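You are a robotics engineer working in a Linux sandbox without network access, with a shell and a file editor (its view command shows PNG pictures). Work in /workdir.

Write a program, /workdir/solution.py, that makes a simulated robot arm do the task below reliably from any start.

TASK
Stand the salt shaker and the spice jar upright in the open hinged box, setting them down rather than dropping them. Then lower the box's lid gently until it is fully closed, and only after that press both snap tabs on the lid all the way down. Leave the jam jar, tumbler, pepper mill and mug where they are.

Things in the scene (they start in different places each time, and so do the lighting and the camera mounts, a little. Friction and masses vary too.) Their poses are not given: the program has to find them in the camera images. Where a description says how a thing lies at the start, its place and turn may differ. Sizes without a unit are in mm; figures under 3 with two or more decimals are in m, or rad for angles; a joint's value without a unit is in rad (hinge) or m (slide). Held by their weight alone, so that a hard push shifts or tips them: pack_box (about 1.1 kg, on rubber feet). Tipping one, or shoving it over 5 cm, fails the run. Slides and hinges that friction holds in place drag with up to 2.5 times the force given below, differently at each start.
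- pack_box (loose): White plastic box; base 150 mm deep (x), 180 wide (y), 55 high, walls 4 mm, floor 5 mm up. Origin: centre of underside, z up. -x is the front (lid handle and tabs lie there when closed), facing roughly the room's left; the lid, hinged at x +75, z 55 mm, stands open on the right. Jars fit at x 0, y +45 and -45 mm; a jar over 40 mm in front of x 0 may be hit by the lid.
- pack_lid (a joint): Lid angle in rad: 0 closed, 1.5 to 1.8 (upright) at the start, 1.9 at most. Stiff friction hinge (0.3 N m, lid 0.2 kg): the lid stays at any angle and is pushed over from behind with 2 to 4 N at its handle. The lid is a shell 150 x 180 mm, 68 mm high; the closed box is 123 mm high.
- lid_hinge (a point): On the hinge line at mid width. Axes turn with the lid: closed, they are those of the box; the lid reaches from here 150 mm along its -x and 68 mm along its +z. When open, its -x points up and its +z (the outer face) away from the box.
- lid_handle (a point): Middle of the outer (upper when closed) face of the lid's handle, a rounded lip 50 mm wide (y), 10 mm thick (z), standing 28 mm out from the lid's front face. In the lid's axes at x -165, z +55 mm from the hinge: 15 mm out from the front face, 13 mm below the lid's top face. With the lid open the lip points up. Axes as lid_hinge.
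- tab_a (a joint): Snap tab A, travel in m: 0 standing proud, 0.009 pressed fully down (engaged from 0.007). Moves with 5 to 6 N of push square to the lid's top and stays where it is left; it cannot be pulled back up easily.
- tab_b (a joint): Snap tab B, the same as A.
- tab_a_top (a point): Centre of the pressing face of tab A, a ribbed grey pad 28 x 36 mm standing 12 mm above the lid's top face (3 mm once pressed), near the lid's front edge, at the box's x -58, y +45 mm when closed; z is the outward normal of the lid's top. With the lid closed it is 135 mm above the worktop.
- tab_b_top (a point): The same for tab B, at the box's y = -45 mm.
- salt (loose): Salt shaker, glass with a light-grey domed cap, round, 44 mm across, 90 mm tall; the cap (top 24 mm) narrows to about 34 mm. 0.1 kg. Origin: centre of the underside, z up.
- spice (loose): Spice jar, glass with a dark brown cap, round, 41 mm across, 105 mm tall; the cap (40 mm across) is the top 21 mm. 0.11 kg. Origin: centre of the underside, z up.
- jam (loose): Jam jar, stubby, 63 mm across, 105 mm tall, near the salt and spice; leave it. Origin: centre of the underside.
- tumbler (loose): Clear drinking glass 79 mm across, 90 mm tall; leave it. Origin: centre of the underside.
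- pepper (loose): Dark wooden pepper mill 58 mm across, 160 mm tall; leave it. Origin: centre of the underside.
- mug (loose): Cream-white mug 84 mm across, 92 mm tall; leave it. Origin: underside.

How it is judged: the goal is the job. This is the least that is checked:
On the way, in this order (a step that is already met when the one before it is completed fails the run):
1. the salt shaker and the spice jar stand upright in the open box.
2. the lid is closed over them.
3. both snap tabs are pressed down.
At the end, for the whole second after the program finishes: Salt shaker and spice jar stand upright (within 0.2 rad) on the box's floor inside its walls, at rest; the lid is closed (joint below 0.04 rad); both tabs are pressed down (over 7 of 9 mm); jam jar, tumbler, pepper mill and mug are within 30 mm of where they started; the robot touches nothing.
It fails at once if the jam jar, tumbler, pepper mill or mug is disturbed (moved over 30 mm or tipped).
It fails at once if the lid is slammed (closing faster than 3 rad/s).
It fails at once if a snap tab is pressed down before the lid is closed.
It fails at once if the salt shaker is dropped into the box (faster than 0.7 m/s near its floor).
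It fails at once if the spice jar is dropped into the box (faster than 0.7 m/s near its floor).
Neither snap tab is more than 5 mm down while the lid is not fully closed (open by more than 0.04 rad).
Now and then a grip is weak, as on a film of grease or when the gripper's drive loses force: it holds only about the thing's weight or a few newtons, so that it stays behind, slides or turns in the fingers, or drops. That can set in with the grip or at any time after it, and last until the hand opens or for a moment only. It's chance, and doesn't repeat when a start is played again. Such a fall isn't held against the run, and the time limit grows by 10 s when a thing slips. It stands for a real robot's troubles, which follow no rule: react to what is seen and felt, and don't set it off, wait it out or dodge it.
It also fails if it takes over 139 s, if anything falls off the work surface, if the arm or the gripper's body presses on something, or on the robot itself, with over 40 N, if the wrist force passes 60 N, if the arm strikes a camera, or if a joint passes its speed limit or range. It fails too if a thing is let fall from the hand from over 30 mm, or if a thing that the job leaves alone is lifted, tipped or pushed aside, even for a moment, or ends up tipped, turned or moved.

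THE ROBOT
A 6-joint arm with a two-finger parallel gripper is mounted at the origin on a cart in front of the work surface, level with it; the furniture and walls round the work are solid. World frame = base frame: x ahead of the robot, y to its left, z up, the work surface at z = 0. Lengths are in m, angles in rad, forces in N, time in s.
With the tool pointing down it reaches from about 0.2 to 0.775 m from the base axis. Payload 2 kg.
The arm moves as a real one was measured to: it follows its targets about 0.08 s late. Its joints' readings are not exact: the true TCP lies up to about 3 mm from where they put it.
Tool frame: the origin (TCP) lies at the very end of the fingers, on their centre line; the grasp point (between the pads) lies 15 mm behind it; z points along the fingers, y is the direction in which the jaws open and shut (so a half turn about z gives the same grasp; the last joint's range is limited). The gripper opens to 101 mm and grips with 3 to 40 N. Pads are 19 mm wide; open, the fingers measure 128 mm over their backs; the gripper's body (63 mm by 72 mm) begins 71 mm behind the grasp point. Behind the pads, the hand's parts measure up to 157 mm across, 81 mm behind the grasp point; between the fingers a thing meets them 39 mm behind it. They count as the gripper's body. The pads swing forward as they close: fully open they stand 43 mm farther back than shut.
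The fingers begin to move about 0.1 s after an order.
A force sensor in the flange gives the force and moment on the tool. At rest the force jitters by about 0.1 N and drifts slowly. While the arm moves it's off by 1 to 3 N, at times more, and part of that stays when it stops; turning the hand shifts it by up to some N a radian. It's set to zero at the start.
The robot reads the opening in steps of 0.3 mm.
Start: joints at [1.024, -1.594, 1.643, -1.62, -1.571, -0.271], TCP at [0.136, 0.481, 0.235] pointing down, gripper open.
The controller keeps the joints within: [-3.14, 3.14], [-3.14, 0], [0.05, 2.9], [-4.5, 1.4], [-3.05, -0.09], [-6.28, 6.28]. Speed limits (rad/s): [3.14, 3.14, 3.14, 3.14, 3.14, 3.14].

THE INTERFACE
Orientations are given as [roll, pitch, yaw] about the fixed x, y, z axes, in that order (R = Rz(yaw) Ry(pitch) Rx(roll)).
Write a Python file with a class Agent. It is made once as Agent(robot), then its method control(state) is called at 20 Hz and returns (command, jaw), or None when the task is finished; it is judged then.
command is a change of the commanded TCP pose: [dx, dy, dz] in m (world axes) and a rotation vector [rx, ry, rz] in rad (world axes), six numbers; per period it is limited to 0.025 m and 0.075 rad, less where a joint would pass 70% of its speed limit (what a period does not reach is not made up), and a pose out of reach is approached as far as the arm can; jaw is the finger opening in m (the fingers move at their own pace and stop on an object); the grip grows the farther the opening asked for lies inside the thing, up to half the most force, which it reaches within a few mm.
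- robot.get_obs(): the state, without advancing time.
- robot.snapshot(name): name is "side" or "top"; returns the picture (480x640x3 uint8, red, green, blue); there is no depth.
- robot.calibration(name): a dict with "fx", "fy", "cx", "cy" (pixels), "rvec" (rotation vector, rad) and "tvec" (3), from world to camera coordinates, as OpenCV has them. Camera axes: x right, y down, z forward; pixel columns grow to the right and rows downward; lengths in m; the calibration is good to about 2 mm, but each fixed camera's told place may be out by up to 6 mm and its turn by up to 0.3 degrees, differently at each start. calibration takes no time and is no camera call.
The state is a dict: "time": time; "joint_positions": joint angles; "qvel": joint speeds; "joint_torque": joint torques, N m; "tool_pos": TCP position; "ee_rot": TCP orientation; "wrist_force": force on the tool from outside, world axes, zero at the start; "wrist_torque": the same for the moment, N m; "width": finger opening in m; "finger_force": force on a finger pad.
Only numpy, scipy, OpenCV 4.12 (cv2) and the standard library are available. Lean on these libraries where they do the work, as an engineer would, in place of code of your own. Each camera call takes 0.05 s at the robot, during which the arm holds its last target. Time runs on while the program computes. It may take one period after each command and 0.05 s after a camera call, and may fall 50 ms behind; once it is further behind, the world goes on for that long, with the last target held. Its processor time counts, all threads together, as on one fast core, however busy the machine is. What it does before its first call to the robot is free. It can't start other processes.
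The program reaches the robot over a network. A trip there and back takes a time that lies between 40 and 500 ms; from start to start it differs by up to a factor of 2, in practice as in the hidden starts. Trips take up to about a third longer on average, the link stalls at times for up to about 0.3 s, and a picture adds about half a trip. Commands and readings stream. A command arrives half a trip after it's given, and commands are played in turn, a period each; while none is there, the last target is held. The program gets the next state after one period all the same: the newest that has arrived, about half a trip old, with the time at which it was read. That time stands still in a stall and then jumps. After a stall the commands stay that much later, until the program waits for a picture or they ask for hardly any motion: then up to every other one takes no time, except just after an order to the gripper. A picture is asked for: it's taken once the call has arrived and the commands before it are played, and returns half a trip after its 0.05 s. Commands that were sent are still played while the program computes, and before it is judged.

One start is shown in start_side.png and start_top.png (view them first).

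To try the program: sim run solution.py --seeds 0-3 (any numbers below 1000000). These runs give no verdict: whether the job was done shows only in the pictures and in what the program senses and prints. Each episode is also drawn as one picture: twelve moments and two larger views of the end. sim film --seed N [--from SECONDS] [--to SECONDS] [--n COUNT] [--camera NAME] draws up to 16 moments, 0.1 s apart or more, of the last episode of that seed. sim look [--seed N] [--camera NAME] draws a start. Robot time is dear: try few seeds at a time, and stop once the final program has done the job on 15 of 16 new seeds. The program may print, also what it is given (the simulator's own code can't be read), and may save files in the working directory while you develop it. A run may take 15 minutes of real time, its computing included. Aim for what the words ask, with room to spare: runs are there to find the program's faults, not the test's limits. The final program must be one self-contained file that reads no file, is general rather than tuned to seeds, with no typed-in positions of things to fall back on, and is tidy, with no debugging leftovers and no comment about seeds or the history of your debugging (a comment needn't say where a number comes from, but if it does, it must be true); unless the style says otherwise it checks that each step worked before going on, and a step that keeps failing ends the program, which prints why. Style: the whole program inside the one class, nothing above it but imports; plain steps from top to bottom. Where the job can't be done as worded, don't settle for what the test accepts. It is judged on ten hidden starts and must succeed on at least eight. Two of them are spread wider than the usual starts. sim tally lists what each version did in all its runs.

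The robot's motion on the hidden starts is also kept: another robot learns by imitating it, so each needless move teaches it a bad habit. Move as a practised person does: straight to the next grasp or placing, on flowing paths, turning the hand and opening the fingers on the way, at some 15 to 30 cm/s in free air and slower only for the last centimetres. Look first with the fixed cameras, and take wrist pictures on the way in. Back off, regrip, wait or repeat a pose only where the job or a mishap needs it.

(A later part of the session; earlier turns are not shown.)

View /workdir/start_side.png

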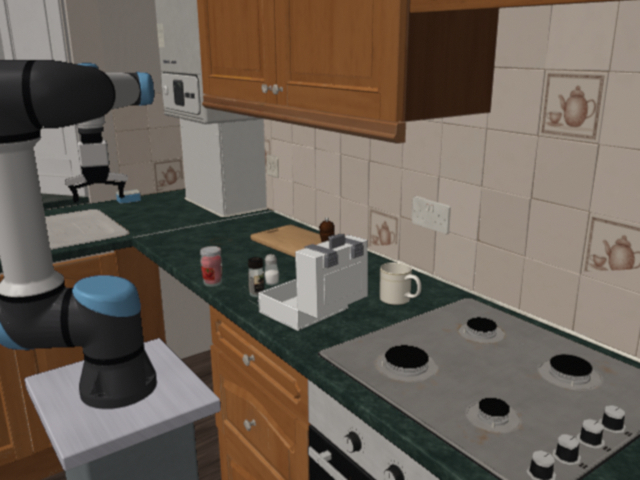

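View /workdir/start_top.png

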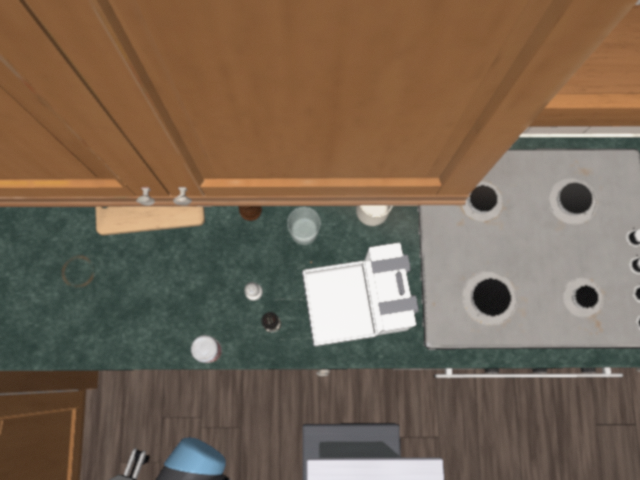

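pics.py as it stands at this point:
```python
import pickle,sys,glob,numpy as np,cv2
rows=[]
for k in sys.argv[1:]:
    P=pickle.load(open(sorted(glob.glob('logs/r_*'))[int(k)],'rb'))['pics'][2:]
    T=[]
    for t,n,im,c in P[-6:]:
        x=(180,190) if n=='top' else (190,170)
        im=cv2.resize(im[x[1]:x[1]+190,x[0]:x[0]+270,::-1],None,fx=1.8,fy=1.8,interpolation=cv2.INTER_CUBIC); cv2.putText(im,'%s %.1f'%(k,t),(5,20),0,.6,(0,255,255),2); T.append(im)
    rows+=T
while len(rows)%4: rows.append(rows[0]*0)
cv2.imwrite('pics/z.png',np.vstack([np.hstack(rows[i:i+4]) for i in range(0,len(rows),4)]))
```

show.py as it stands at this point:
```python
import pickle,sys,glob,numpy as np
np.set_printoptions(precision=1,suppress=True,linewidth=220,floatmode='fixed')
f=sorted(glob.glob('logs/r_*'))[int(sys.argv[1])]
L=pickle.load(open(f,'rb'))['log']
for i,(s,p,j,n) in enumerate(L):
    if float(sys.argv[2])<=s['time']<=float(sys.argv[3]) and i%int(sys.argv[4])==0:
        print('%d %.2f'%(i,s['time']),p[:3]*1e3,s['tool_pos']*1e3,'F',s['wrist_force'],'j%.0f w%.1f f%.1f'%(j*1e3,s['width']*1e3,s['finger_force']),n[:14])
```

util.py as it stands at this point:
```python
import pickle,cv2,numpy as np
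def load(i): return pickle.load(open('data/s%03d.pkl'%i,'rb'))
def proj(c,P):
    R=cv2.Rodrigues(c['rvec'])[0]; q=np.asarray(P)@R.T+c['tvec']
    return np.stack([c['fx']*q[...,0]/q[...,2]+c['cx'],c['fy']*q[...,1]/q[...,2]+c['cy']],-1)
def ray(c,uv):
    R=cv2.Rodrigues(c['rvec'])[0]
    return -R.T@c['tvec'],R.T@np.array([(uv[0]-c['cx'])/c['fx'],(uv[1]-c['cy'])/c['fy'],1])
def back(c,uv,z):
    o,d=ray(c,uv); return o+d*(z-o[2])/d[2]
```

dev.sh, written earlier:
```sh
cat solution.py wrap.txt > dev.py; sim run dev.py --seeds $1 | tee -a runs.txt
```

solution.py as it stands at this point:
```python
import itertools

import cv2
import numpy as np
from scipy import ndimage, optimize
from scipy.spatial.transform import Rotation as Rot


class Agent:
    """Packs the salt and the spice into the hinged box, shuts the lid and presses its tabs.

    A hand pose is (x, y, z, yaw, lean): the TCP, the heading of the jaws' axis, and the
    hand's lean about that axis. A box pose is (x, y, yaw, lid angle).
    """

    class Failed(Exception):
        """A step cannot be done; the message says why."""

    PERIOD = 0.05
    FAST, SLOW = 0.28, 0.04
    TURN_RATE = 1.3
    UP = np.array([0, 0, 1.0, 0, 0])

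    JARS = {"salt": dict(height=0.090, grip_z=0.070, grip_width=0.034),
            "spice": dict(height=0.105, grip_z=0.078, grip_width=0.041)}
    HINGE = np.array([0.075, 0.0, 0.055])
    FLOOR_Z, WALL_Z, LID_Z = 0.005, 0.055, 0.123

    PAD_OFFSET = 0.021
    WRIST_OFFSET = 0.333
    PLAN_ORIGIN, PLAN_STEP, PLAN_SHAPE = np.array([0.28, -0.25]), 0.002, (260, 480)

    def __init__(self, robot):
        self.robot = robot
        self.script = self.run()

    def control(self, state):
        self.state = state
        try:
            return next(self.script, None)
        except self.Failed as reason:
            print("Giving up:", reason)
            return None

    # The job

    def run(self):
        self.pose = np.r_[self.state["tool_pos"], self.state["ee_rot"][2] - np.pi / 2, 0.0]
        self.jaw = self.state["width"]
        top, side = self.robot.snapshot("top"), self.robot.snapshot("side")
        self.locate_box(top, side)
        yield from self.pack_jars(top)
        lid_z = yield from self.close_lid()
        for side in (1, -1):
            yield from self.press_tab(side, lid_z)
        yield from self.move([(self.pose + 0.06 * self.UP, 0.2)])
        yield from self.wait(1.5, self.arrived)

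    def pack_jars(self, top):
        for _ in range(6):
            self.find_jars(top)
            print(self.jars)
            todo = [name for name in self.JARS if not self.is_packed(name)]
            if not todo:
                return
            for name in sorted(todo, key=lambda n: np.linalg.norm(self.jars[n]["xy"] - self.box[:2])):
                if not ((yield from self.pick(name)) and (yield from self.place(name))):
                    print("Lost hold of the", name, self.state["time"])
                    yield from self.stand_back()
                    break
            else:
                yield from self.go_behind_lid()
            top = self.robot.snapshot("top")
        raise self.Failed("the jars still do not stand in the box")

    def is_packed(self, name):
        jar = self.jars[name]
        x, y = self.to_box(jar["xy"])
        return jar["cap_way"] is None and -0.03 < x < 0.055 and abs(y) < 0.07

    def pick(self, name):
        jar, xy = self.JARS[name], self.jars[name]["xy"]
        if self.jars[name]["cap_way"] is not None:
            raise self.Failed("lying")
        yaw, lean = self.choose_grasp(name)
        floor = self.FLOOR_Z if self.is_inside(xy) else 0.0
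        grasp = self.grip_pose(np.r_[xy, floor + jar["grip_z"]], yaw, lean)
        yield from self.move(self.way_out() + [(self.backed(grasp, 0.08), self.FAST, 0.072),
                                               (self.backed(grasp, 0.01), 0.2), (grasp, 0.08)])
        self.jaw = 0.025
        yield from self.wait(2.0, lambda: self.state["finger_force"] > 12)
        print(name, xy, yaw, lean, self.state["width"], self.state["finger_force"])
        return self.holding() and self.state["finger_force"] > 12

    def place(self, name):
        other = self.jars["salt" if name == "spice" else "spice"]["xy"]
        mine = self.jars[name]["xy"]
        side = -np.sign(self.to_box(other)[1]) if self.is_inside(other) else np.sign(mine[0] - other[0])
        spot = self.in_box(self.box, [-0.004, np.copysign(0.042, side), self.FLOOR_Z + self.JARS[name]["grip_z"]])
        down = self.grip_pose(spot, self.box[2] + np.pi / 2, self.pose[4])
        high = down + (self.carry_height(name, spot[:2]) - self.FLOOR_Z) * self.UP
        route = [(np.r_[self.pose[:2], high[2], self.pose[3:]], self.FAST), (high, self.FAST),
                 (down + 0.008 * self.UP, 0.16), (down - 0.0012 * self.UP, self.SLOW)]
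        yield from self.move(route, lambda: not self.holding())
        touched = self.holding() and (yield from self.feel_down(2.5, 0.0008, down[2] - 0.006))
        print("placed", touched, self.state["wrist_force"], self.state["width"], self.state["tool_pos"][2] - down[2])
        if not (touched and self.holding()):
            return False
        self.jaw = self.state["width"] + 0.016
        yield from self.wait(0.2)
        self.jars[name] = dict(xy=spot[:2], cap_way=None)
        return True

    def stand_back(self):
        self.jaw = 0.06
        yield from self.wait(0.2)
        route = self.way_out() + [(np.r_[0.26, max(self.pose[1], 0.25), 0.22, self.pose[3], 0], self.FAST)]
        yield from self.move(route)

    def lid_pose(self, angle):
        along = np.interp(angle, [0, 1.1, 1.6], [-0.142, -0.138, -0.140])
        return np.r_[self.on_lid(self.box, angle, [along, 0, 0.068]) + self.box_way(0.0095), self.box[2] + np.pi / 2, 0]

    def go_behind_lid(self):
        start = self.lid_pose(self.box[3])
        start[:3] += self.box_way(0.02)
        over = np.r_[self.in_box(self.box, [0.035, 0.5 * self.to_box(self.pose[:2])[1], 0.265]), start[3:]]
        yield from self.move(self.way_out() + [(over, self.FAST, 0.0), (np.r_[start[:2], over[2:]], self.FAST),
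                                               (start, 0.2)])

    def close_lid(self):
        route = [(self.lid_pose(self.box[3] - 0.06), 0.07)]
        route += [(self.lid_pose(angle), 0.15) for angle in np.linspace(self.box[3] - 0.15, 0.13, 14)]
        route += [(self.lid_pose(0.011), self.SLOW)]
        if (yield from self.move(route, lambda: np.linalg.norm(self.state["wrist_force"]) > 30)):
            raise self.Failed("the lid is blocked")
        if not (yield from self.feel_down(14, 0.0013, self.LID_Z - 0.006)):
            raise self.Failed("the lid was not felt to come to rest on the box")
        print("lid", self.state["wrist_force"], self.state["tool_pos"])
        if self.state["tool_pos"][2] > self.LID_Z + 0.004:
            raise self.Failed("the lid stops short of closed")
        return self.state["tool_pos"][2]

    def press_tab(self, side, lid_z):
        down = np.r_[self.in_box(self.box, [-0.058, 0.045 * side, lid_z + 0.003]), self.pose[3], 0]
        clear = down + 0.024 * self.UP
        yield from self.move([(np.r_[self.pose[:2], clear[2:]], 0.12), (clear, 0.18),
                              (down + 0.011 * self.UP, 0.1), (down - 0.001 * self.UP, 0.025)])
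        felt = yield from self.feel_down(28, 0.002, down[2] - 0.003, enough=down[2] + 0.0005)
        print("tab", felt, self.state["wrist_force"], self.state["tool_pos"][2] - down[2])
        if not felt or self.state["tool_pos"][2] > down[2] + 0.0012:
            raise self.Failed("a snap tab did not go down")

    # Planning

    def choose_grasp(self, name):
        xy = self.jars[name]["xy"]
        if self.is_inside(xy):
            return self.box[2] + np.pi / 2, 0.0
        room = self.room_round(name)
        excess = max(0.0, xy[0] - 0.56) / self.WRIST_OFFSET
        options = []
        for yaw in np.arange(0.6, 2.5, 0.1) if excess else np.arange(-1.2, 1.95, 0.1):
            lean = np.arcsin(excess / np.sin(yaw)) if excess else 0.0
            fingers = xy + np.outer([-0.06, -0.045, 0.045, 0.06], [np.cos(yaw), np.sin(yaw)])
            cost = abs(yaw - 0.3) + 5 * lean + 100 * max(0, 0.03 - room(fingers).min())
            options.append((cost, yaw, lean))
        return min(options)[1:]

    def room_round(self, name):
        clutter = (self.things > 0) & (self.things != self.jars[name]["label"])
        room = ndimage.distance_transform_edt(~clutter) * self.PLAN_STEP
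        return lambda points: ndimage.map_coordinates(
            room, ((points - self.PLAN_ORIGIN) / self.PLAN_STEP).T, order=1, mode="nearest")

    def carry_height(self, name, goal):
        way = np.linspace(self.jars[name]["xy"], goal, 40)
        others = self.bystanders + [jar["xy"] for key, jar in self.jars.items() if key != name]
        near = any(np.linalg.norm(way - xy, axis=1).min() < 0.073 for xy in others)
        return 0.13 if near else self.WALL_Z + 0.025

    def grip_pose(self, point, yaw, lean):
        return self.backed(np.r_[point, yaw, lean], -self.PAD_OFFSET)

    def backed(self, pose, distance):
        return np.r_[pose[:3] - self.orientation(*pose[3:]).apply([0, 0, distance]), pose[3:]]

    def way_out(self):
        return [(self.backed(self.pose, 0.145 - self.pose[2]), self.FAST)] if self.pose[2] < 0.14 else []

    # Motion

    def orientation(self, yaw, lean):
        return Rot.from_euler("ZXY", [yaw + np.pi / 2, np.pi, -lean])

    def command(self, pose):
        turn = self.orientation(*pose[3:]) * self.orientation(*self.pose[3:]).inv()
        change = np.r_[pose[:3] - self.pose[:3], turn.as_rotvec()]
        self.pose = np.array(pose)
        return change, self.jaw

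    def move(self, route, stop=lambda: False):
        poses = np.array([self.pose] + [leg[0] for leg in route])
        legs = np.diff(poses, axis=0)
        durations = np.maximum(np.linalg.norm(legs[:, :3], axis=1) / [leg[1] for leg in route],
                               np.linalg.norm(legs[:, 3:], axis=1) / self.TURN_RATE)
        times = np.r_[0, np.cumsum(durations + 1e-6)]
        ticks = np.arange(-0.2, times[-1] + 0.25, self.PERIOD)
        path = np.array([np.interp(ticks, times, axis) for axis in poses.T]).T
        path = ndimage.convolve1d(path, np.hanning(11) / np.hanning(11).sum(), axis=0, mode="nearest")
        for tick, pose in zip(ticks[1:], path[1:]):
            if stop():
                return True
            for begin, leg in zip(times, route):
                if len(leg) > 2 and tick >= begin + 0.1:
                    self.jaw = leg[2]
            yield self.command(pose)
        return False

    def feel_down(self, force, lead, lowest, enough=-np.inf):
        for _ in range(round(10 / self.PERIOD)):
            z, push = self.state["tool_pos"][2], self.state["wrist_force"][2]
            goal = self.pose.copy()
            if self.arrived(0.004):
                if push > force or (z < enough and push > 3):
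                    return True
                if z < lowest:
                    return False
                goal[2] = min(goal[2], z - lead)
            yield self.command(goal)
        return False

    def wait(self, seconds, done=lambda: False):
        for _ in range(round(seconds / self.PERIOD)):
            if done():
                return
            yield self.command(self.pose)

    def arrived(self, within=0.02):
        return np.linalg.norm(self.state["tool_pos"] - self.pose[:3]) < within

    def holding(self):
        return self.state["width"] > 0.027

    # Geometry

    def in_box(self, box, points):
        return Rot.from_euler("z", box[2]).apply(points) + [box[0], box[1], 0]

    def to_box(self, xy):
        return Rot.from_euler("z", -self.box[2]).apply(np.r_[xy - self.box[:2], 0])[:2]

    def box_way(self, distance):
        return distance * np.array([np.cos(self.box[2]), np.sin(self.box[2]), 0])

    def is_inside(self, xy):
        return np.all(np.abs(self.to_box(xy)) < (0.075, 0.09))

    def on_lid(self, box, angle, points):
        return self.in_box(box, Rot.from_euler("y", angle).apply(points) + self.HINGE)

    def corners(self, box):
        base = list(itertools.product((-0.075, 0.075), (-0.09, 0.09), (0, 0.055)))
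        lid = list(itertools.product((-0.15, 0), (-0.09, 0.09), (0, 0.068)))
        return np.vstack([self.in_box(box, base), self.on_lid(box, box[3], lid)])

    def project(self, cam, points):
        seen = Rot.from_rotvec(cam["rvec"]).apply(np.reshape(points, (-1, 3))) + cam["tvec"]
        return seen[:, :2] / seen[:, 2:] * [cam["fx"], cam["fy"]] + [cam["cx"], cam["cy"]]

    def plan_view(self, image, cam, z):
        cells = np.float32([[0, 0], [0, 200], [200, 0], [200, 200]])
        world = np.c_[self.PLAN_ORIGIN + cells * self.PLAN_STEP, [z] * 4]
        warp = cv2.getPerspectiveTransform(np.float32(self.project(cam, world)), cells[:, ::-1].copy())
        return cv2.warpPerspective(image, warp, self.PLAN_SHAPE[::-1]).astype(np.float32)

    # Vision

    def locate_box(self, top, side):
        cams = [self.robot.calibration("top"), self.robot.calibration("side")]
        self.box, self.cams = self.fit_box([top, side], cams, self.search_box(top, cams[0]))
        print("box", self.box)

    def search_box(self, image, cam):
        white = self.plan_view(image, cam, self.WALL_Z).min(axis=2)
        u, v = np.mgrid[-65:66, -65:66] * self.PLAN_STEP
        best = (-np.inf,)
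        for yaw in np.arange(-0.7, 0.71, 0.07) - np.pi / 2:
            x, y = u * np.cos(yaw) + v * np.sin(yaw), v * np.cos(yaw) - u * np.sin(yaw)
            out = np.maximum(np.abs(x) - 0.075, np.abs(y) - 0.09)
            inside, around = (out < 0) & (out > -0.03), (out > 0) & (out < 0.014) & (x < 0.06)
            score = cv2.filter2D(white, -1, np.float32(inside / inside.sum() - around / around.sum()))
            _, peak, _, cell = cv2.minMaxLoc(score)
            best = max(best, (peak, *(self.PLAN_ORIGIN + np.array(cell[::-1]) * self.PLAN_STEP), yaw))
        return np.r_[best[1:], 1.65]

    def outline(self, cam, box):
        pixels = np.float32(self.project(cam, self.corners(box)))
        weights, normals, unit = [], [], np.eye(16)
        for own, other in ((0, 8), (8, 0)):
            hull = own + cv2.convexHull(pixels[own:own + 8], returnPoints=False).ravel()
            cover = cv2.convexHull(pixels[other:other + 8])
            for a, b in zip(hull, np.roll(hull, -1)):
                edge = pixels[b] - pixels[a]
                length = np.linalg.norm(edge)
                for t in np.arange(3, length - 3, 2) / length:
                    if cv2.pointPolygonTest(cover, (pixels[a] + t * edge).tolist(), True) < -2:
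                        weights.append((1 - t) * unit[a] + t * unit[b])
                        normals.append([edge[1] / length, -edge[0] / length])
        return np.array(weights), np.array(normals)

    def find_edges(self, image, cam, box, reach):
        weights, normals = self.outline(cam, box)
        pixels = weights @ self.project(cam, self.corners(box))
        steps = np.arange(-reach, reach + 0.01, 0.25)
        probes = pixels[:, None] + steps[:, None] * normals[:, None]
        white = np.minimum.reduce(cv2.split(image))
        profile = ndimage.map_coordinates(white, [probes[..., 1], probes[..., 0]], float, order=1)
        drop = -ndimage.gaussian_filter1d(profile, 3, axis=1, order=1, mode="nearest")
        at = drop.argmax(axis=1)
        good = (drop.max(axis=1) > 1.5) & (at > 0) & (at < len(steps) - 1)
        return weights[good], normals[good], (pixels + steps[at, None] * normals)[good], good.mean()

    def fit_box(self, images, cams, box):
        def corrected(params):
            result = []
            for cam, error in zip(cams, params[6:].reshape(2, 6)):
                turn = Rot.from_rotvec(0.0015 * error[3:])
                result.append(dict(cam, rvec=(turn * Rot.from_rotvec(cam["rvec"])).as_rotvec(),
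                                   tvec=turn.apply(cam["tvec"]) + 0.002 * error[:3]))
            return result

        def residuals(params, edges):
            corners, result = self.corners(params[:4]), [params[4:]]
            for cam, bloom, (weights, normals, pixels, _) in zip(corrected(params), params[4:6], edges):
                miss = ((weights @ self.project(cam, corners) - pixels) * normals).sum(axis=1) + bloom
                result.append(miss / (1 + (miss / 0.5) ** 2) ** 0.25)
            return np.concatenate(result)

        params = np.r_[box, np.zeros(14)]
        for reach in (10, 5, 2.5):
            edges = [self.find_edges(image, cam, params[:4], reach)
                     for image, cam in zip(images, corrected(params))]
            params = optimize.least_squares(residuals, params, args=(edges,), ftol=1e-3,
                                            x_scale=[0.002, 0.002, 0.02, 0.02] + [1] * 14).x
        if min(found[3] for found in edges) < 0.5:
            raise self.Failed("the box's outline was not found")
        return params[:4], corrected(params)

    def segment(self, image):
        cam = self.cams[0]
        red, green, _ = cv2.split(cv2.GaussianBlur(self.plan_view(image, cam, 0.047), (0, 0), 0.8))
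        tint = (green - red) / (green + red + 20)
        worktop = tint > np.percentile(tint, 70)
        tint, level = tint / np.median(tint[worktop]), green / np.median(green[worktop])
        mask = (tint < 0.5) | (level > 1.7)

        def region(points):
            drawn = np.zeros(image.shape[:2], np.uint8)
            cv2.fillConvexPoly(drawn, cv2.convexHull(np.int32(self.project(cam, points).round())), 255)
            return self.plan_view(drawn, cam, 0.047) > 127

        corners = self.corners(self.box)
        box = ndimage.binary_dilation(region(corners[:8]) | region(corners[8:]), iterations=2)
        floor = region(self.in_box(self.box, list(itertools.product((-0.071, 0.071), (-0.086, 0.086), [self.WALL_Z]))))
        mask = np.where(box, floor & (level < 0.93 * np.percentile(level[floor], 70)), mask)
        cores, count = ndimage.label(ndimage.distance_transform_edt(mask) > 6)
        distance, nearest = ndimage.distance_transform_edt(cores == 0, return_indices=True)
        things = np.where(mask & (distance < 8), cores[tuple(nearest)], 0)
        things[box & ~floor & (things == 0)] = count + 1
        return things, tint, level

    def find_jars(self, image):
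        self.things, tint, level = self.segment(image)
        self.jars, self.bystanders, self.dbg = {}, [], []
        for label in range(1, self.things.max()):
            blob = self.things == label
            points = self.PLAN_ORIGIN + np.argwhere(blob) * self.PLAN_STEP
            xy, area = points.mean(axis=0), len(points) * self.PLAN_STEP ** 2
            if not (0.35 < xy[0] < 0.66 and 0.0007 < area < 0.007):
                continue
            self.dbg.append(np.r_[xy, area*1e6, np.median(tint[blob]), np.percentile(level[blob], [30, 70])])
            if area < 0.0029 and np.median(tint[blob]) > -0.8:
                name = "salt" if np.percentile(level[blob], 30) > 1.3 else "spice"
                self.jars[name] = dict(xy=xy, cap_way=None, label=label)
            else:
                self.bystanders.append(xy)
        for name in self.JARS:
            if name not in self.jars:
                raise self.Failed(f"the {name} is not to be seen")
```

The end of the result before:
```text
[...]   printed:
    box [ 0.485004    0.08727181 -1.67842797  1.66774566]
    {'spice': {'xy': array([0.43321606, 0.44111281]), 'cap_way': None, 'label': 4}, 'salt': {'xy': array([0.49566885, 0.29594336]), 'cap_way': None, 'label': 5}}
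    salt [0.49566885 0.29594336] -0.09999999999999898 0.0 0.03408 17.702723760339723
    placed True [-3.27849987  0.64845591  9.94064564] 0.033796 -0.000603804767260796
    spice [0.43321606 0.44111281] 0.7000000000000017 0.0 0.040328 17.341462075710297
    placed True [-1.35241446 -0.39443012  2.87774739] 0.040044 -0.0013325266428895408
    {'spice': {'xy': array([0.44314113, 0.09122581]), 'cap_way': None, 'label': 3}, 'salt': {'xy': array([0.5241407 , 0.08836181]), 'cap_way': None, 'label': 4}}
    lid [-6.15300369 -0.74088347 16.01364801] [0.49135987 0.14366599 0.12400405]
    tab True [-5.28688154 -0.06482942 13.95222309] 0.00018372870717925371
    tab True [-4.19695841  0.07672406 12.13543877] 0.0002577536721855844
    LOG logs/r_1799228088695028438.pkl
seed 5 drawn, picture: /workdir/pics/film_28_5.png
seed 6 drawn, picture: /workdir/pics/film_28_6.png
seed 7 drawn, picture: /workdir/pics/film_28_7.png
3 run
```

```bash
cd /workdir; python3 pics.py -3 -2 -1; python3 show.py -1 19 29 2; cat > t5.py <<'E'
from util import *; from solution import *; import glob,sys
np.set_printoptions(precision=2,suppress=True,linewidth=200)
M=[]
for f in sorted(glob.glob('logs/r_*'))[int(sys.argv[1]):]:
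    d=pickle.load(open(f,'rb'))
    if 'pics' not in d: continue
    a=Agent(None);a.box=d['box'];a.cams=d['cams']
    for t,n,im,c in d['pics'][2:-2]:
        if n!='top':continue
        try:a.find_jars(im)
        except a.Failed as e: print(e)
        print(f,t);print(np.array(a.dbg))
        M.append(np.hstack([a.plan_view(im,a.cams[0],.047)[::-1,::-1,::-1].astype(np.uint8),cv2.applyColorMap((a.things*37%256).astype(np.uint8),2)[::-1,::-1]]))
if len(M)%2:M.append(M[0]*0)
cv2.imwrite('pics/z2.png',np.vstack([np.hstack(M[i:i+2]) for i in range(0,len(M),2)]))
E
python3 t5.py -3
```

View /workdir/pics/z.png

```text
342 19.07 [524.6 113.9 130.6] [521.4  78.1 172.2] F [-0.7 -3.2  1.1] j0 w0.0 f1.2 close_lid/move
344 19.18 [524.7 115.7 127.5] [522.4  89.1 162.1] F [-0.5 -3.0  1.5] j0 w0.0 f1.1 close_lid/move
346 19.34 [524.8 117.0 125.5] [523.7 103.4 145.9] F [ 0.1 -2.4  0.9] j0 w0.0 f1.1 close_lid/move
348 19.43 [524.9 117.4 124.7] [524.1 108.1 139.7] F [ 0.1 -3.2  2.4] j0 w0.0 f1.0 close_lid/move
350 19.52 [524.9 117.5 124.6] [524.4 110.6 135.8] F [ 0.1 -2.8  1.6] j0 w0.0 f1.0 close_lid/move
352 19.62 [524.9 117.5 124.6] [524.6 112.8 132.2] F [-0.2 -1.9  2.3] j0 w0.0 f1.0 close_lid/feel
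354 19.74 [524.9 117.5 124.6] [524.8 115.2 128.2] F [ 0.2 -2.4  2.5] j0 w0.0 f1.0 close_lid/feel
356 19.84 [524.9 117.5 124.6] [524.9 116.5 126.0] F [-0.5 -2.6  2.0] j0 w0.0 f1.0 close_lid/feel
358 19.94 [524.9 117.5 123.6] [525.0 117.1 124.9] F [-0.1 -3.0  2.1] j0 w0.0 f1.0 close_lid/feel
360 19.99 [524.9 117.5 123.5] [525.0 117.2 124.8] F [-0.4 -3.0  2.3] j0 w0.0 f1.0 close_lid/feel
362 20.08 [524.9 117.5 123.4] [525.0 117.3 124.7] F [-0.3 -3.1  2.1] j0 w0.0 f1.0 close_lid/feel
364 20.24 [524.9 117.5 123.4] [525.0 117.3 124.7] F [-0.9 -2.8  2.0] j0 w0.0 f0.9 close_lid/feel
366 20.34 [524.9 117.5 123.2] [525.0 117.3 124.5] F [-0.7 -2.1  2.8] j0 w0.0 f1.2 close_lid/feel
368 20.44 [524.9 117.5 122.9] [525.1 117.4 124.2] F [-4.1 -2.0 11.7] j0 w0.0 f5.8 close_lid/feel
370 20.52 [524.9 117.5 122.9] [525.1 117.4 124.2] F [-4.3 -2.0 12.2] j0 w0.0 f6.0 close_lid/feel
372 20.62 [524.9 117.5 122.9] [525.2 117.4 124.2] F [-4.7 -2.3 12.4] j0 w0.0 f6.1 close_lid/feel
374 20.74 [524.9 117.5 122.9] [525.2 117.4 124.2] F [-4.5 -2.3 12.6] j0 w0.0 f6.1 close_lid/feel
376 20.84 [524.9 117.5 122.9] [525.2 117.4 124.2] F [-4.5 -2.0 13.3] j0 w0.0 f6.5 close_lid/feel
378 20.94 [524.9 117.5 123.5] [525.2 117.4 124.1] F [-6.4 -1.9 18.0] j0 w0.0 f8.8 press_tab/move
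380 21.04 [524.9 117.5 127.2] [525.2 117.4 124.1] F [-6.9 -2.3 18.6] j0 w0.0 f9.0 press_tab/move
382 21.12 [525.3 117.5 135.3] [525.2 117.4 124.1] F [-7.1 -1.9 18.5] j0 w0.0 f9.0 press_tab/move
384 21.15 [528.9 117.3 144.2] [525.2 117.4 124.1] F [-6.9 -2.2 18.6] j0 w0.0 f9.0 press_tab/move
386 21.25 [538.8 116.6 149.5] [525.2 117.4 124.1] F [-6.8 -2.2 18.4] j0 w0.0 f9.0 press_tab/move
388 21.44 [553.1 115.7 150.2] [525.0 117.4 124.4] F [-1.4 -2.5  3.2] j0 w0.0 f1.5 press_tab/move
390 21.52 [564.3 115.0 146.9] [524.8 117.5 126.3] F [ 0.2 -1.0 -1.2] j0 w-0.0 f0.0 press_tab/move
392 21.64 [569.1 114.7 141.5] [525.3 117.5 134.5] F [-0.9 -0.6 -0.3] j0 w-0.0 f0.0 press_tab/move
394 21.74 [569.8 114.6 136.7] [529.0 117.3 143.3] F [-0.9 -0.7 -0.2] j0 w-0.0 f0.0 press_tab/move
396 21.82 [569.8 114.6 133.5] [536.4 116.8 148.5] F [0.2 0.1 0.6] j0 w-0.0 f0.0 press_tab/move
398 21.93 [569.8 114.6 131.0] [549.6 116.0 150.4] F [-0.0 -0.7  1.3] j0 w-0.0 f0.0 press_tab/move
400 22.02 [569.8 114.6 128.7] [560.9 115.2 148.3] F [ 0.4 -1.1  0.9] j0 w-0.0 f0.0 press_tab/move
402 22.13 [569.8 114.6 127.0] [567.9 114.7 143.1] F [-0.3  0.5 -0.1] j0 w-0.0 f0.0 press_tab/move
404 22.23 [569.8 114.6 126.3] [569.6 114.6 138.2] F [0.3 0.2 0.1] j0 w-0.0 f0.0 press_tab/move
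406 22.33 [569.8 114.6 126.1] [569.9 114.6 134.9] F [-3.5 -0.1  8.4] j0 w0.0 f3.9 press_tab/move
408 22.44 [569.8 114.6 126.1] [569.9 114.6 132.3] F [-3.5 -0.8  8.6] j0 w0.0 f3.9 press_tab/feel
410 22.54 [569.8 114.6 126.1] [569.9 114.7 130.0] F [-3.5 -0.9  8.0] j0 w0.0 f3.9 press_tab/feel
412 22.62 [569.8 114.6 126.1] [569.9 114.7 128.3] F [-3.5 -0.6  8.1] j0 w0.0 f3.8 press_tab/feel
414 22.73 [569.8 114.6 126.8] [570.0 114.7 127.3] F [-5.4 -0.1 15.0] j0 w0.0 f7.2 press_tab/move
416 22.84 [569.8 114.6 130.5] [570.1 114.7 127.3] F [-6.3  0.0 16.5] j0 w0.0 f8.0 press_tab/move
418 22.89 [569.0 114.7 138.2] [570.1 114.7 127.3] F [-6.1  0.1 16.3] j0 w0.0 f7.9 press_tab/move
420 22.98 [563.9 115.2 146.2] [570.0 114.7 127.3] F [-6.5 -0.1 16.3] j0 w0.0 f7.9 press_tab/move
422 23.14 [552.1 116.3 150.3] [570.0 114.7 127.3] F [-6.1 -0.3 14.7] j0 w0.0 f7.3 press_tab/move
424 23.22 [535.4 117.8 151.1] [569.9 114.7 127.5] F [-3.4 -0.5  5.5] j0 w0.0 f2.5 press_tab/move
426 23.30 [517.5 119.5 151.1] [569.7 114.7 129.1] F [-1.2 -0.2 -0.5] j0 w-0.0 f0.0 press_tab/move
428 23.43 [500.5 121.1 150.7] [568.9 114.7 136.8] F [ 0.9 -0.8 -1.0] j0 w-0.0 f0.0 press_tab/move
430 23.52 [487.6 122.3 148.0] [564.7 115.1 144.7] F [ 0.2 -0.2  0.1] j0 w-0.0 f0.0 press_tab/move
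432 23.61 [481.5 122.8 142.8] [556.3 115.9 149.0] F [-0.5 -1.3 -0.8] j0 w-0.0 f0.0 press_tab/move
434 23.70 [480.2 123.0 137.6] [542.6 117.1 150.8] F [-0.6 -0.7 -0.7] j0 w-0.0 f0.0 press_tab/move
436 23.72 [480.2 123.0 134.1] [539.8 117.4 150.9] F [-1.1 -0.2 -0.7] j0 w-0.0 f0.0 press_tab/move
438 23.82 [480.2 123.0 131.6] [522.1 119.1 151.2] F [ 0.1 -0.2 -1.3] j0 w-0.0 f0.0 press_tab/move
440 23.98 [480.2 123.0 129.2] [495.0 121.6 149.8] F [-0.6 -0.7  0.4] j0 w-0.0 f0.0 press_tab/move
442 24.14 [480.2 123.0 127.3] [482.0 122.9 143.0] F [-0.3 -1.1  0.1] j0 w-0.0 f0.0 press_tab/move
444 24.23 [480.2 123.0 126.4] [480.4 123.0 138.2] F [-0.5 -0.3 -0.4] j0 w-0.0 f0.0 press_tab/move
446 24.33 [480.2 123.0 126.1] [480.4 123.0 134.9] F [-4.5  0.1 11.2] j0 w0.0 f5.4 press_tab/move
448 24.44 [480.2 123.0 126.1] [480.4 123.0 132.2] F [-3.9  0.2 10.4] j0 w0.0 f5.4 press_tab/feel
450 24.50 [480.2 123.0 126.1] [480.4 123.0 130.8] F [-4.2 -0.1 10.8] j0 w0.0 f5.4 press_tab/feel
452 24.58 [480.2 123.0 126.1] [480.4 123.0 129.0] F [-3.9 -0.4 10.5] j0 w0.0 f5.3 press_tab/feel
454 24.68 [480.2 123.0 126.3] [480.4 123.0 127.5] F [-3.4 -0.3 10.7] j0 w0.0 f5.3 move
456 24.78 [480.2 123.0 129.4] [480.4 123.0 126.9] F [-4.8 -0.2 13.8] j0 w0.0 f6.8 move
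458 24.93 [480.2 123.0 139.4] [480.5 123.0 126.9] F [-5.2 -0.3 13.9] j0 w0.0 f6.9 move
460 25.04 [480.2 123.0 156.1] [480.5 123.0 126.9] F [-5.2 -0.3 14.0] j0 w0.0 f6.9 move
462 25.14 [480.2 123.0 172.9] [480.5 123.0 126.9] F [-4.9 -0.3 14.0] j0 w0.0 f6.9 move
464 25.23 [480.2 123.0 182.9] [480.3 123.0 127.1] F [-2.3 -0.8  5.5] j0 w0.0 f2.8 move
466 25.34 [480.2 123.0 185.9] [480.0 123.0 129.9] F [ 0.1 -0.3 -0.8] j0 w-0.0 f0.0 move
468 25.44 [480.2 123.0 186.1] [480.3 123.0 138.1] F [ 0.5 -0.7 -0.9] j0 w-0.0 f0.0 move
470 25.54 [480.2 123.0 186.1] [480.0 123.0 150.3] F [-0.7 -0.2 -0.8] j0 w-0.0 f0.0 wait
472 25.64 [480.2 123.0 186.1] [480.3 123.0 167.4] F [ 1.2 -0.5 -0.3] j0 w-0.0 f0.0 
the spice is not to be seen
logs/r_1799228088692137086.pkl 17.05
[[   0.48    0.23 3912.      0.05    1.91    2.5 ]
 [   0.49    0.06 1436.     -0.01    2.35    2.49]
 [   0.58    0.06 2932.     -0.01    1.08    1.99]
 [   0.63   -0.24 1436.      1.27    2.13    2.6 ]]
logs/r_1799228088695028438.pkl 17.025
[[   0.43    0.24 3704.      0.01    2.2     2.66]
 [   0.44    0.09 1984.     -0.13    0.64    1.86]
 [   0.52    0.09 1592.     -0.06    2.44    2.57]]
logs/r_1799228088706908497.pkl 16.1833
[[   0.48    0.07 1504.     -0.      2.44    2.54]
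 [   0.54    0.36 4288.      0.08    1.77    2.63]
 [   0.57    0.06 2848.     -0.06    0.72    2.01]]
```

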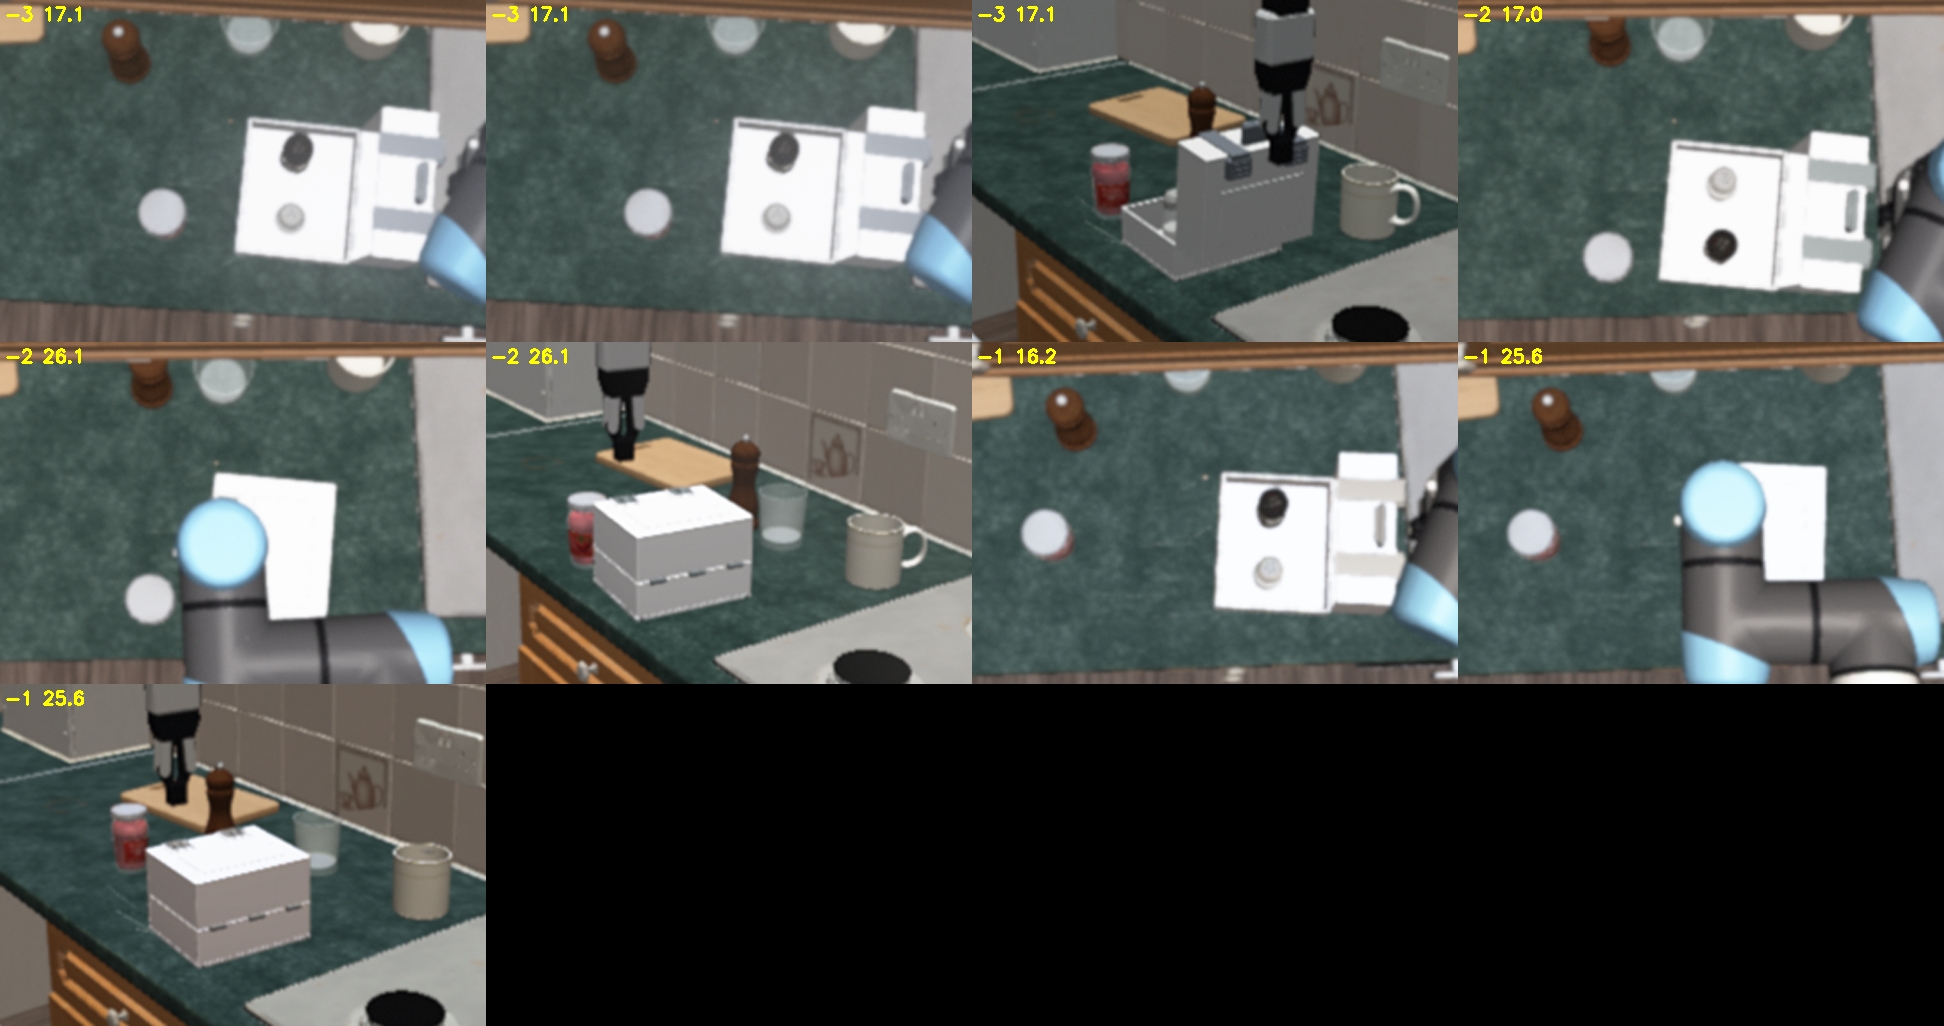

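```bash
cd /workdir; python3 - <<'E'
s=open('solution.py').read()
s=s.replace('''        floor = region(self.in_box(self.box, list(itertools.product((-0.071, 0.071), (-0.086, 0.086), [self.WALL_Z]))))
        mask = np.where(box, floor & (level < 0.93 * np.percentile(level[floor], 70)), mask)
''','''        floor = region(self.in_box(self.box, list(itertools.product((-0.068, 0.068), (-0.083, 0.083), [self.FLOOR_Z]))))
        white = np.percentile(level[floor], 70)
        shade = white - np.where(floor, level, white)
        on_floor = shade > np.maximum(0.06 * white, 0.35 * ndimage.maximum_filter(shade, 7))
        mask = np.where(box, floor & ndimage.binary_fill_holes(on_floor), mask)
''')
s=s.replace("np.median(tint[blob]) > -0.8:","-0.8 < np.median(tint[blob]) < 0.5:")
s=s.replace("self.lid_pose(0.011)","self.lid_pose(0.008)").replace("feel_down(14, 0.0013","feel_down(12, 0.0018").replace("down - 0.001 * self.UP, 0.025","down - 0.0014 * self.UP, 0.025").replace("self.LID_Z + 0.004:","self.LID_Z + 0.0045:")
s=s.replace("            print(self.jars)\n","            print({n: (j['xy'].round(3), j['cap_way']) for n, j in self.jars.items()})\n")
open('solution.py','w').write(s)
E
python3 t5.py -3; sh dev.sh 8-15 | grep -v drawn
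```

```text
logs/r_1799228088692137086.pkl 17.05
[[   0.48    0.23 3912.      0.05    1.91    2.5 ]
 [   0.49    0.06 1340.     -0.02    2.34    2.45]
 [   0.57    0.06 1992.     -0.02    1.02    1.44]
 [   0.63   -0.24 1436.      1.27    2.13    2.6 ]]
logs/r_1799228088695028438.pkl 17.025
[[   0.43    0.24 3704.      0.01    2.2     2.66]
 [   0.44    0.09 1536.     -0.2     0.59    1.06]
 [   0.52    0.09 1560.     -0.06    2.43    2.56]]
logs/r_1799228088706908497.pkl 16.1833
[[   0.48    0.07 1484.     -0.      2.44    2.53]
 [   0.54    0.36 4288.      0.08    1.77    2.63]
 [   0.57    0.06 1944.     -0.1     0.62    1.32]]
seed 8: ran (27.49 s, 0.2 s of it while the program computed)
  peaks (forces smoothed over 0.04 s; joint_speed as a share of its limit): {'wrist_N': 21.74, 'joint_speed': 0.34}
  printed:
    box [ 0.48734554  0.07033949 -1.45406565  1.65089086]
    {'salt': (array([0.446, 0.435]), None), 'spice': (array([0.555, 0.266]), None)}
    spice [0.5552466  0.26582913] 0.6000000000000016 0.0 0.040044 19.991527497768402
    placed True [ 0.28944466 -0.63375994  4.67855072] 0.040044 -0.0009254508555537333
    salt [0.44639286 0.43460317] 0.3000000000000014 0.0 0.033796 17.715751741852728
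    placed True [1.1727093  0.19852782 3.2558717 ] 0.033512 -0.0010995420891603824
    {'salt': (array([0.446, 0.069]), None), 'spice': (array([0.532, 0.077]), None)}
    lid [ 1.57511731  5.38966351 12.18798474] [0.48123285 0.127606   0.12402918]
    tab True [-4.88169591 -1.29049985 17.96195078] -1.6537705074676223e-05
    tab True [-1.77800985 -0.30630608 12.67266704] -0.00031690708709430915
    LOG logs/r_1799228169920436415.pkl
seed 9: ran (27.05 s, 0.21 s of it while the program computed)
  peaks (forces smoothed over 0.04 s; joint_speed as a share of its limit): {'wrist_N': 25.22, 'joint_speed': 0.59}
  printed:
    box [ 0.50543417  0.01601107 -1.45907159  1.53712391]
    {'salt': (array([0.403, 0.253]), None), 'spice': (array([0.458, 0.366]), None)}
    salt [0.40308428 0.2525877 ] 1.4000000000000024 0.0 0.03408 17.106245188501816
    placed True [-3.27673081  0.01566457 10.79602608] 0.03408 -0.0004670377495308714
    spice [0.45826563 0.36619922] 0.6000000000000016 0.0 0.040044 19.698583781719208
    placed True [-3.07300252  0.54290661  6.76213618] 0.040044 -0.0007710849168758305
    {'salt': (array([0.463, 0.02 ]), None), 'spice': (array([0.552, 0.023]), None)}
    lid [-3.75020948 -0.37128962 12.80622313] [0.49935809 0.07237678 0.12401088]
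    tab True [-3.20444266  1.5202229  11.14932251] 0.00022654444976491495
    tab True [-3.31344913  1.2341619  10.07566929] 0.00019121845105396496
    LOG logs/r_1799228170014815563.pkl
seed 10: ran (28.94 s, 0.21 s of it while the program computed)
  peaks (forces smoothed over 0.04 s; joint_speed as a share of its limit): {'wrist_N': 26.29, 'joint_speed': 0.27}
  printed:
    box [ 0.48583939  0.00833858 -1.71553114  1.55559899]
    {'salt': (array([0.446, 0.448]), None), 'spice': (array([0.526, 0.293]), None)}
    spice [0.5264477  0.29316736] 0.2000000000000013 0.0 0.040044 18.79783272743225
    placed True [-1.65860752 -0.0879035   4.07357294] 0.040044 -0.0009090672379195863
    salt [0.44601616 0.448     ] 0.3000000000000014 0.0 0.033796 18.405376187438378
    placed True [-2.46430779  0.89421719  8.76181475] 0.033512 -0.0013540718892241857
    {'salt': (array([0.444, 0.019]), None), 'spice': (array([0.529, 0.004]), None)}
    lid [-5.10096817 -1.51772026 14.26721163] [0.49427065 0.06445308 0.12395794]
    tab True [-3.29016306 -0.07126772  9.18332721] 0.00033608613628416384
    tab True [-2.37898464  0.33635074  7.15827497] 0.0002729998822812718
    LOG logs/r_1799228169936578217.pkl
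seed 11: ran (29.41 s, 0.22 s of it while the program computed)
  peaks (forces smoothed over 0.04 s; joint_speed as a share of its limit): {'wrist_N': 24.71, 'joint_speed': 0.54}
  printed:
    box [ 0.48011638 -0.00730336 -1.75813422  1.64730042]
    {'spice': (array([0.413, 0.314]), None), 'salt': (array([0.506, 0.37 ]), None)}
    spice [0.41340564 0.31385683] 1.100000000000002 0.0 0.040044 19.094991087913513
    placed True [-2.90092893  0.09296404  8.10085309] 0.040044 -0.0009540513359198588
    salt [0.50598024 0.36996443] 0.2000000000000013 0.0 0.034364000000000006 17.79189572424457
    placed True [0.09377972 0.50113773 3.30106981] 0.03408 -0.0007691007905891514
    {'spice': (array([ 0.435, -0.003]), None), 'salt': (array([ 0.518, -0.012]), None)}
    lid [-7.93977672 -0.42294839 20.31938935] [0.49103752 0.04842082 0.12381629]
    tab True [-3.33057899  1.10672265 13.25729619] 0.0003283265087455356
    tab True [-5.03295056  0.97388853 16.31261354] -0.0001767602682531677
    LOG logs/r_1799228169916602102.pkl
seed 12: stopped at 11.72 s: the force at the wrist passed 60 N (11.72 s, 0.2 s of it while the program computed)
  peaks (forces smoothed over 0.04 s; joint_speed as a share of its limit): {'wrist_N': 60.27, 'joint_speed': 0.55}
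  printed:
    box [ 0.52554804  0.08118588 -1.70531824  1.59558869]
    {'salt': (array([0.403, 0.212]), None), 'spice': (array([0.562, 0.331]), None)}
    salt [0.40303563 0.21216627] 1.3000000000000023 0.0 0.034364000000000006 16.906372826470033
    placed False [1.17763631 0.22838177 0.88250325] 0.02698 0.02659102558963901
    Lost hold of the salt 4.7917
    {'salt': (array([0.401, 0.217]), None), 'spice': (array([0.562, 0.331]), None)}
    salt [0.40107434 0.21703118] 1.3000000000000023 0.0 0.033796 17.41747222171398
seed 13: ran (26.96 s, 0.2 s of it while the program computed)
  peaks (forces smoothed over 0.04 s; joint_speed as a share of its limit): {'wrist_N': 24.05, 'joint_speed': 0.52}
  printed:
    box [ 0.51861605  0.03586726 -1.67184127  1.5871719 ]
    {'salt': (array([0.422, 0.296]), None), 'spice': (array([0.474, 0.418]), None)}
    salt [0.42232735 0.29584305] 1.100000000000002 0.0 0.033796 17.47429712360205
    placed True [-2.80646728  0.86613893 10.85060922] 0.033512 -0.0006000489082911425
    spice [0.47360618 0.41750579] 0.3000000000000014 0.0 0.040328 18.108444213867188
    placed True [-1.68364298 -0.23107845  5.94458047] 0.040044 -0.0009038255799145994
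    {'salt': (array([0.483, 0.051]), None), 'spice': (array([0.57 , 0.033]), None)}
    lid [-4.29553165 -1.5943225  14.0419266 ] [0.52456624 0.09224861 0.12413227]
    tab True [-4.23305236  0.36168129 12.23429751] 0.0004909419570796048
    tab True [-3.32610499  0.48662256 12.17479156] 0.0003422399173114432
    LOG logs/r_1799228200123448088.pkl
seed 14: ran (28.47 s, 0.23 s of it while the program computed)
  peaks (forces smoothed over 0.04 s; joint_speed as a share of its limit): {'wrist_N': 27.76, 'joint_speed': 0.43}
  printed:
    box [ 0.50880477  0.03243633 -1.4237727   1.78270383]
    {'salt': (array([0.464, 0.419]), None), 'spice': (array([0.491, 0.304]), None)}
    spice [0.49144597 0.30363458] 0.9000000000000019 0.0 0.040044 19.851387441158295
    placed True [-2.87791588  0.26659772  7.9426252 ] 0.040044 -0.0006963522912927719
    salt [0.46380041 0.41907536] 0.3000000000000014 0.0 0.034648000000000005 12.244954847119516
    placed True [-1.63699113  1.06380941  6.02120657] 0.033796 -0.0010083376883804965
    {'salt': (array([0.468, 0.03 ]), None), 'spice': (array([0.553, 0.041]), None)}
    lid [-5.12713839 -0.83776641 18.48765083] [0.50081395 0.08851765 0.12392304]
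    tab True [-3.05791655  0.80682915 10.82829917] 0.00038412276801844114
    tab True [-3.21015097  0.60990573  9.50892314] 7.7013922282404e-05
    LOG logs/r_1799228200624186776.pkl
seed 15: stopped at 18.27 s: the arm or the gripper's body pressed on something with over 40 N (gripper body on tab_b_c0) (18.27 s, 0.2 s of it while the program computed)
  peaks (forces smoothed over 0.04 s; joint_speed as a share of its limit): {'wrist_N': 26.99, 'joint_speed': 0.3}
  printed:
    box [ 0.52917268  0.05141206 -1.75650734  1.60646332]
    {'salt': (array([0.408, 0.403]), None), 'spice': (array([0.48 , 0.196]), None)}
    spice [0.47997479 0.19627311] 0.3000000000000014 0.0 0.040044 19.626003205776215
    placed True [-2.0522186   0.1327813   7.57788222] 0.040044 -0.00020656115132196284
    salt [0.40769658 0.40269658] 1.3000000000000023 0.0 0.03408 17.70598026271259
    placed True [-1.53689256 -0.01506952  4.68054617] 0.03408 -0.0006478216179666568
    {'salt': (array([0.488, 0.065]), None), 'spice': (array([0.576, 0.047]), None)}
8 run
```

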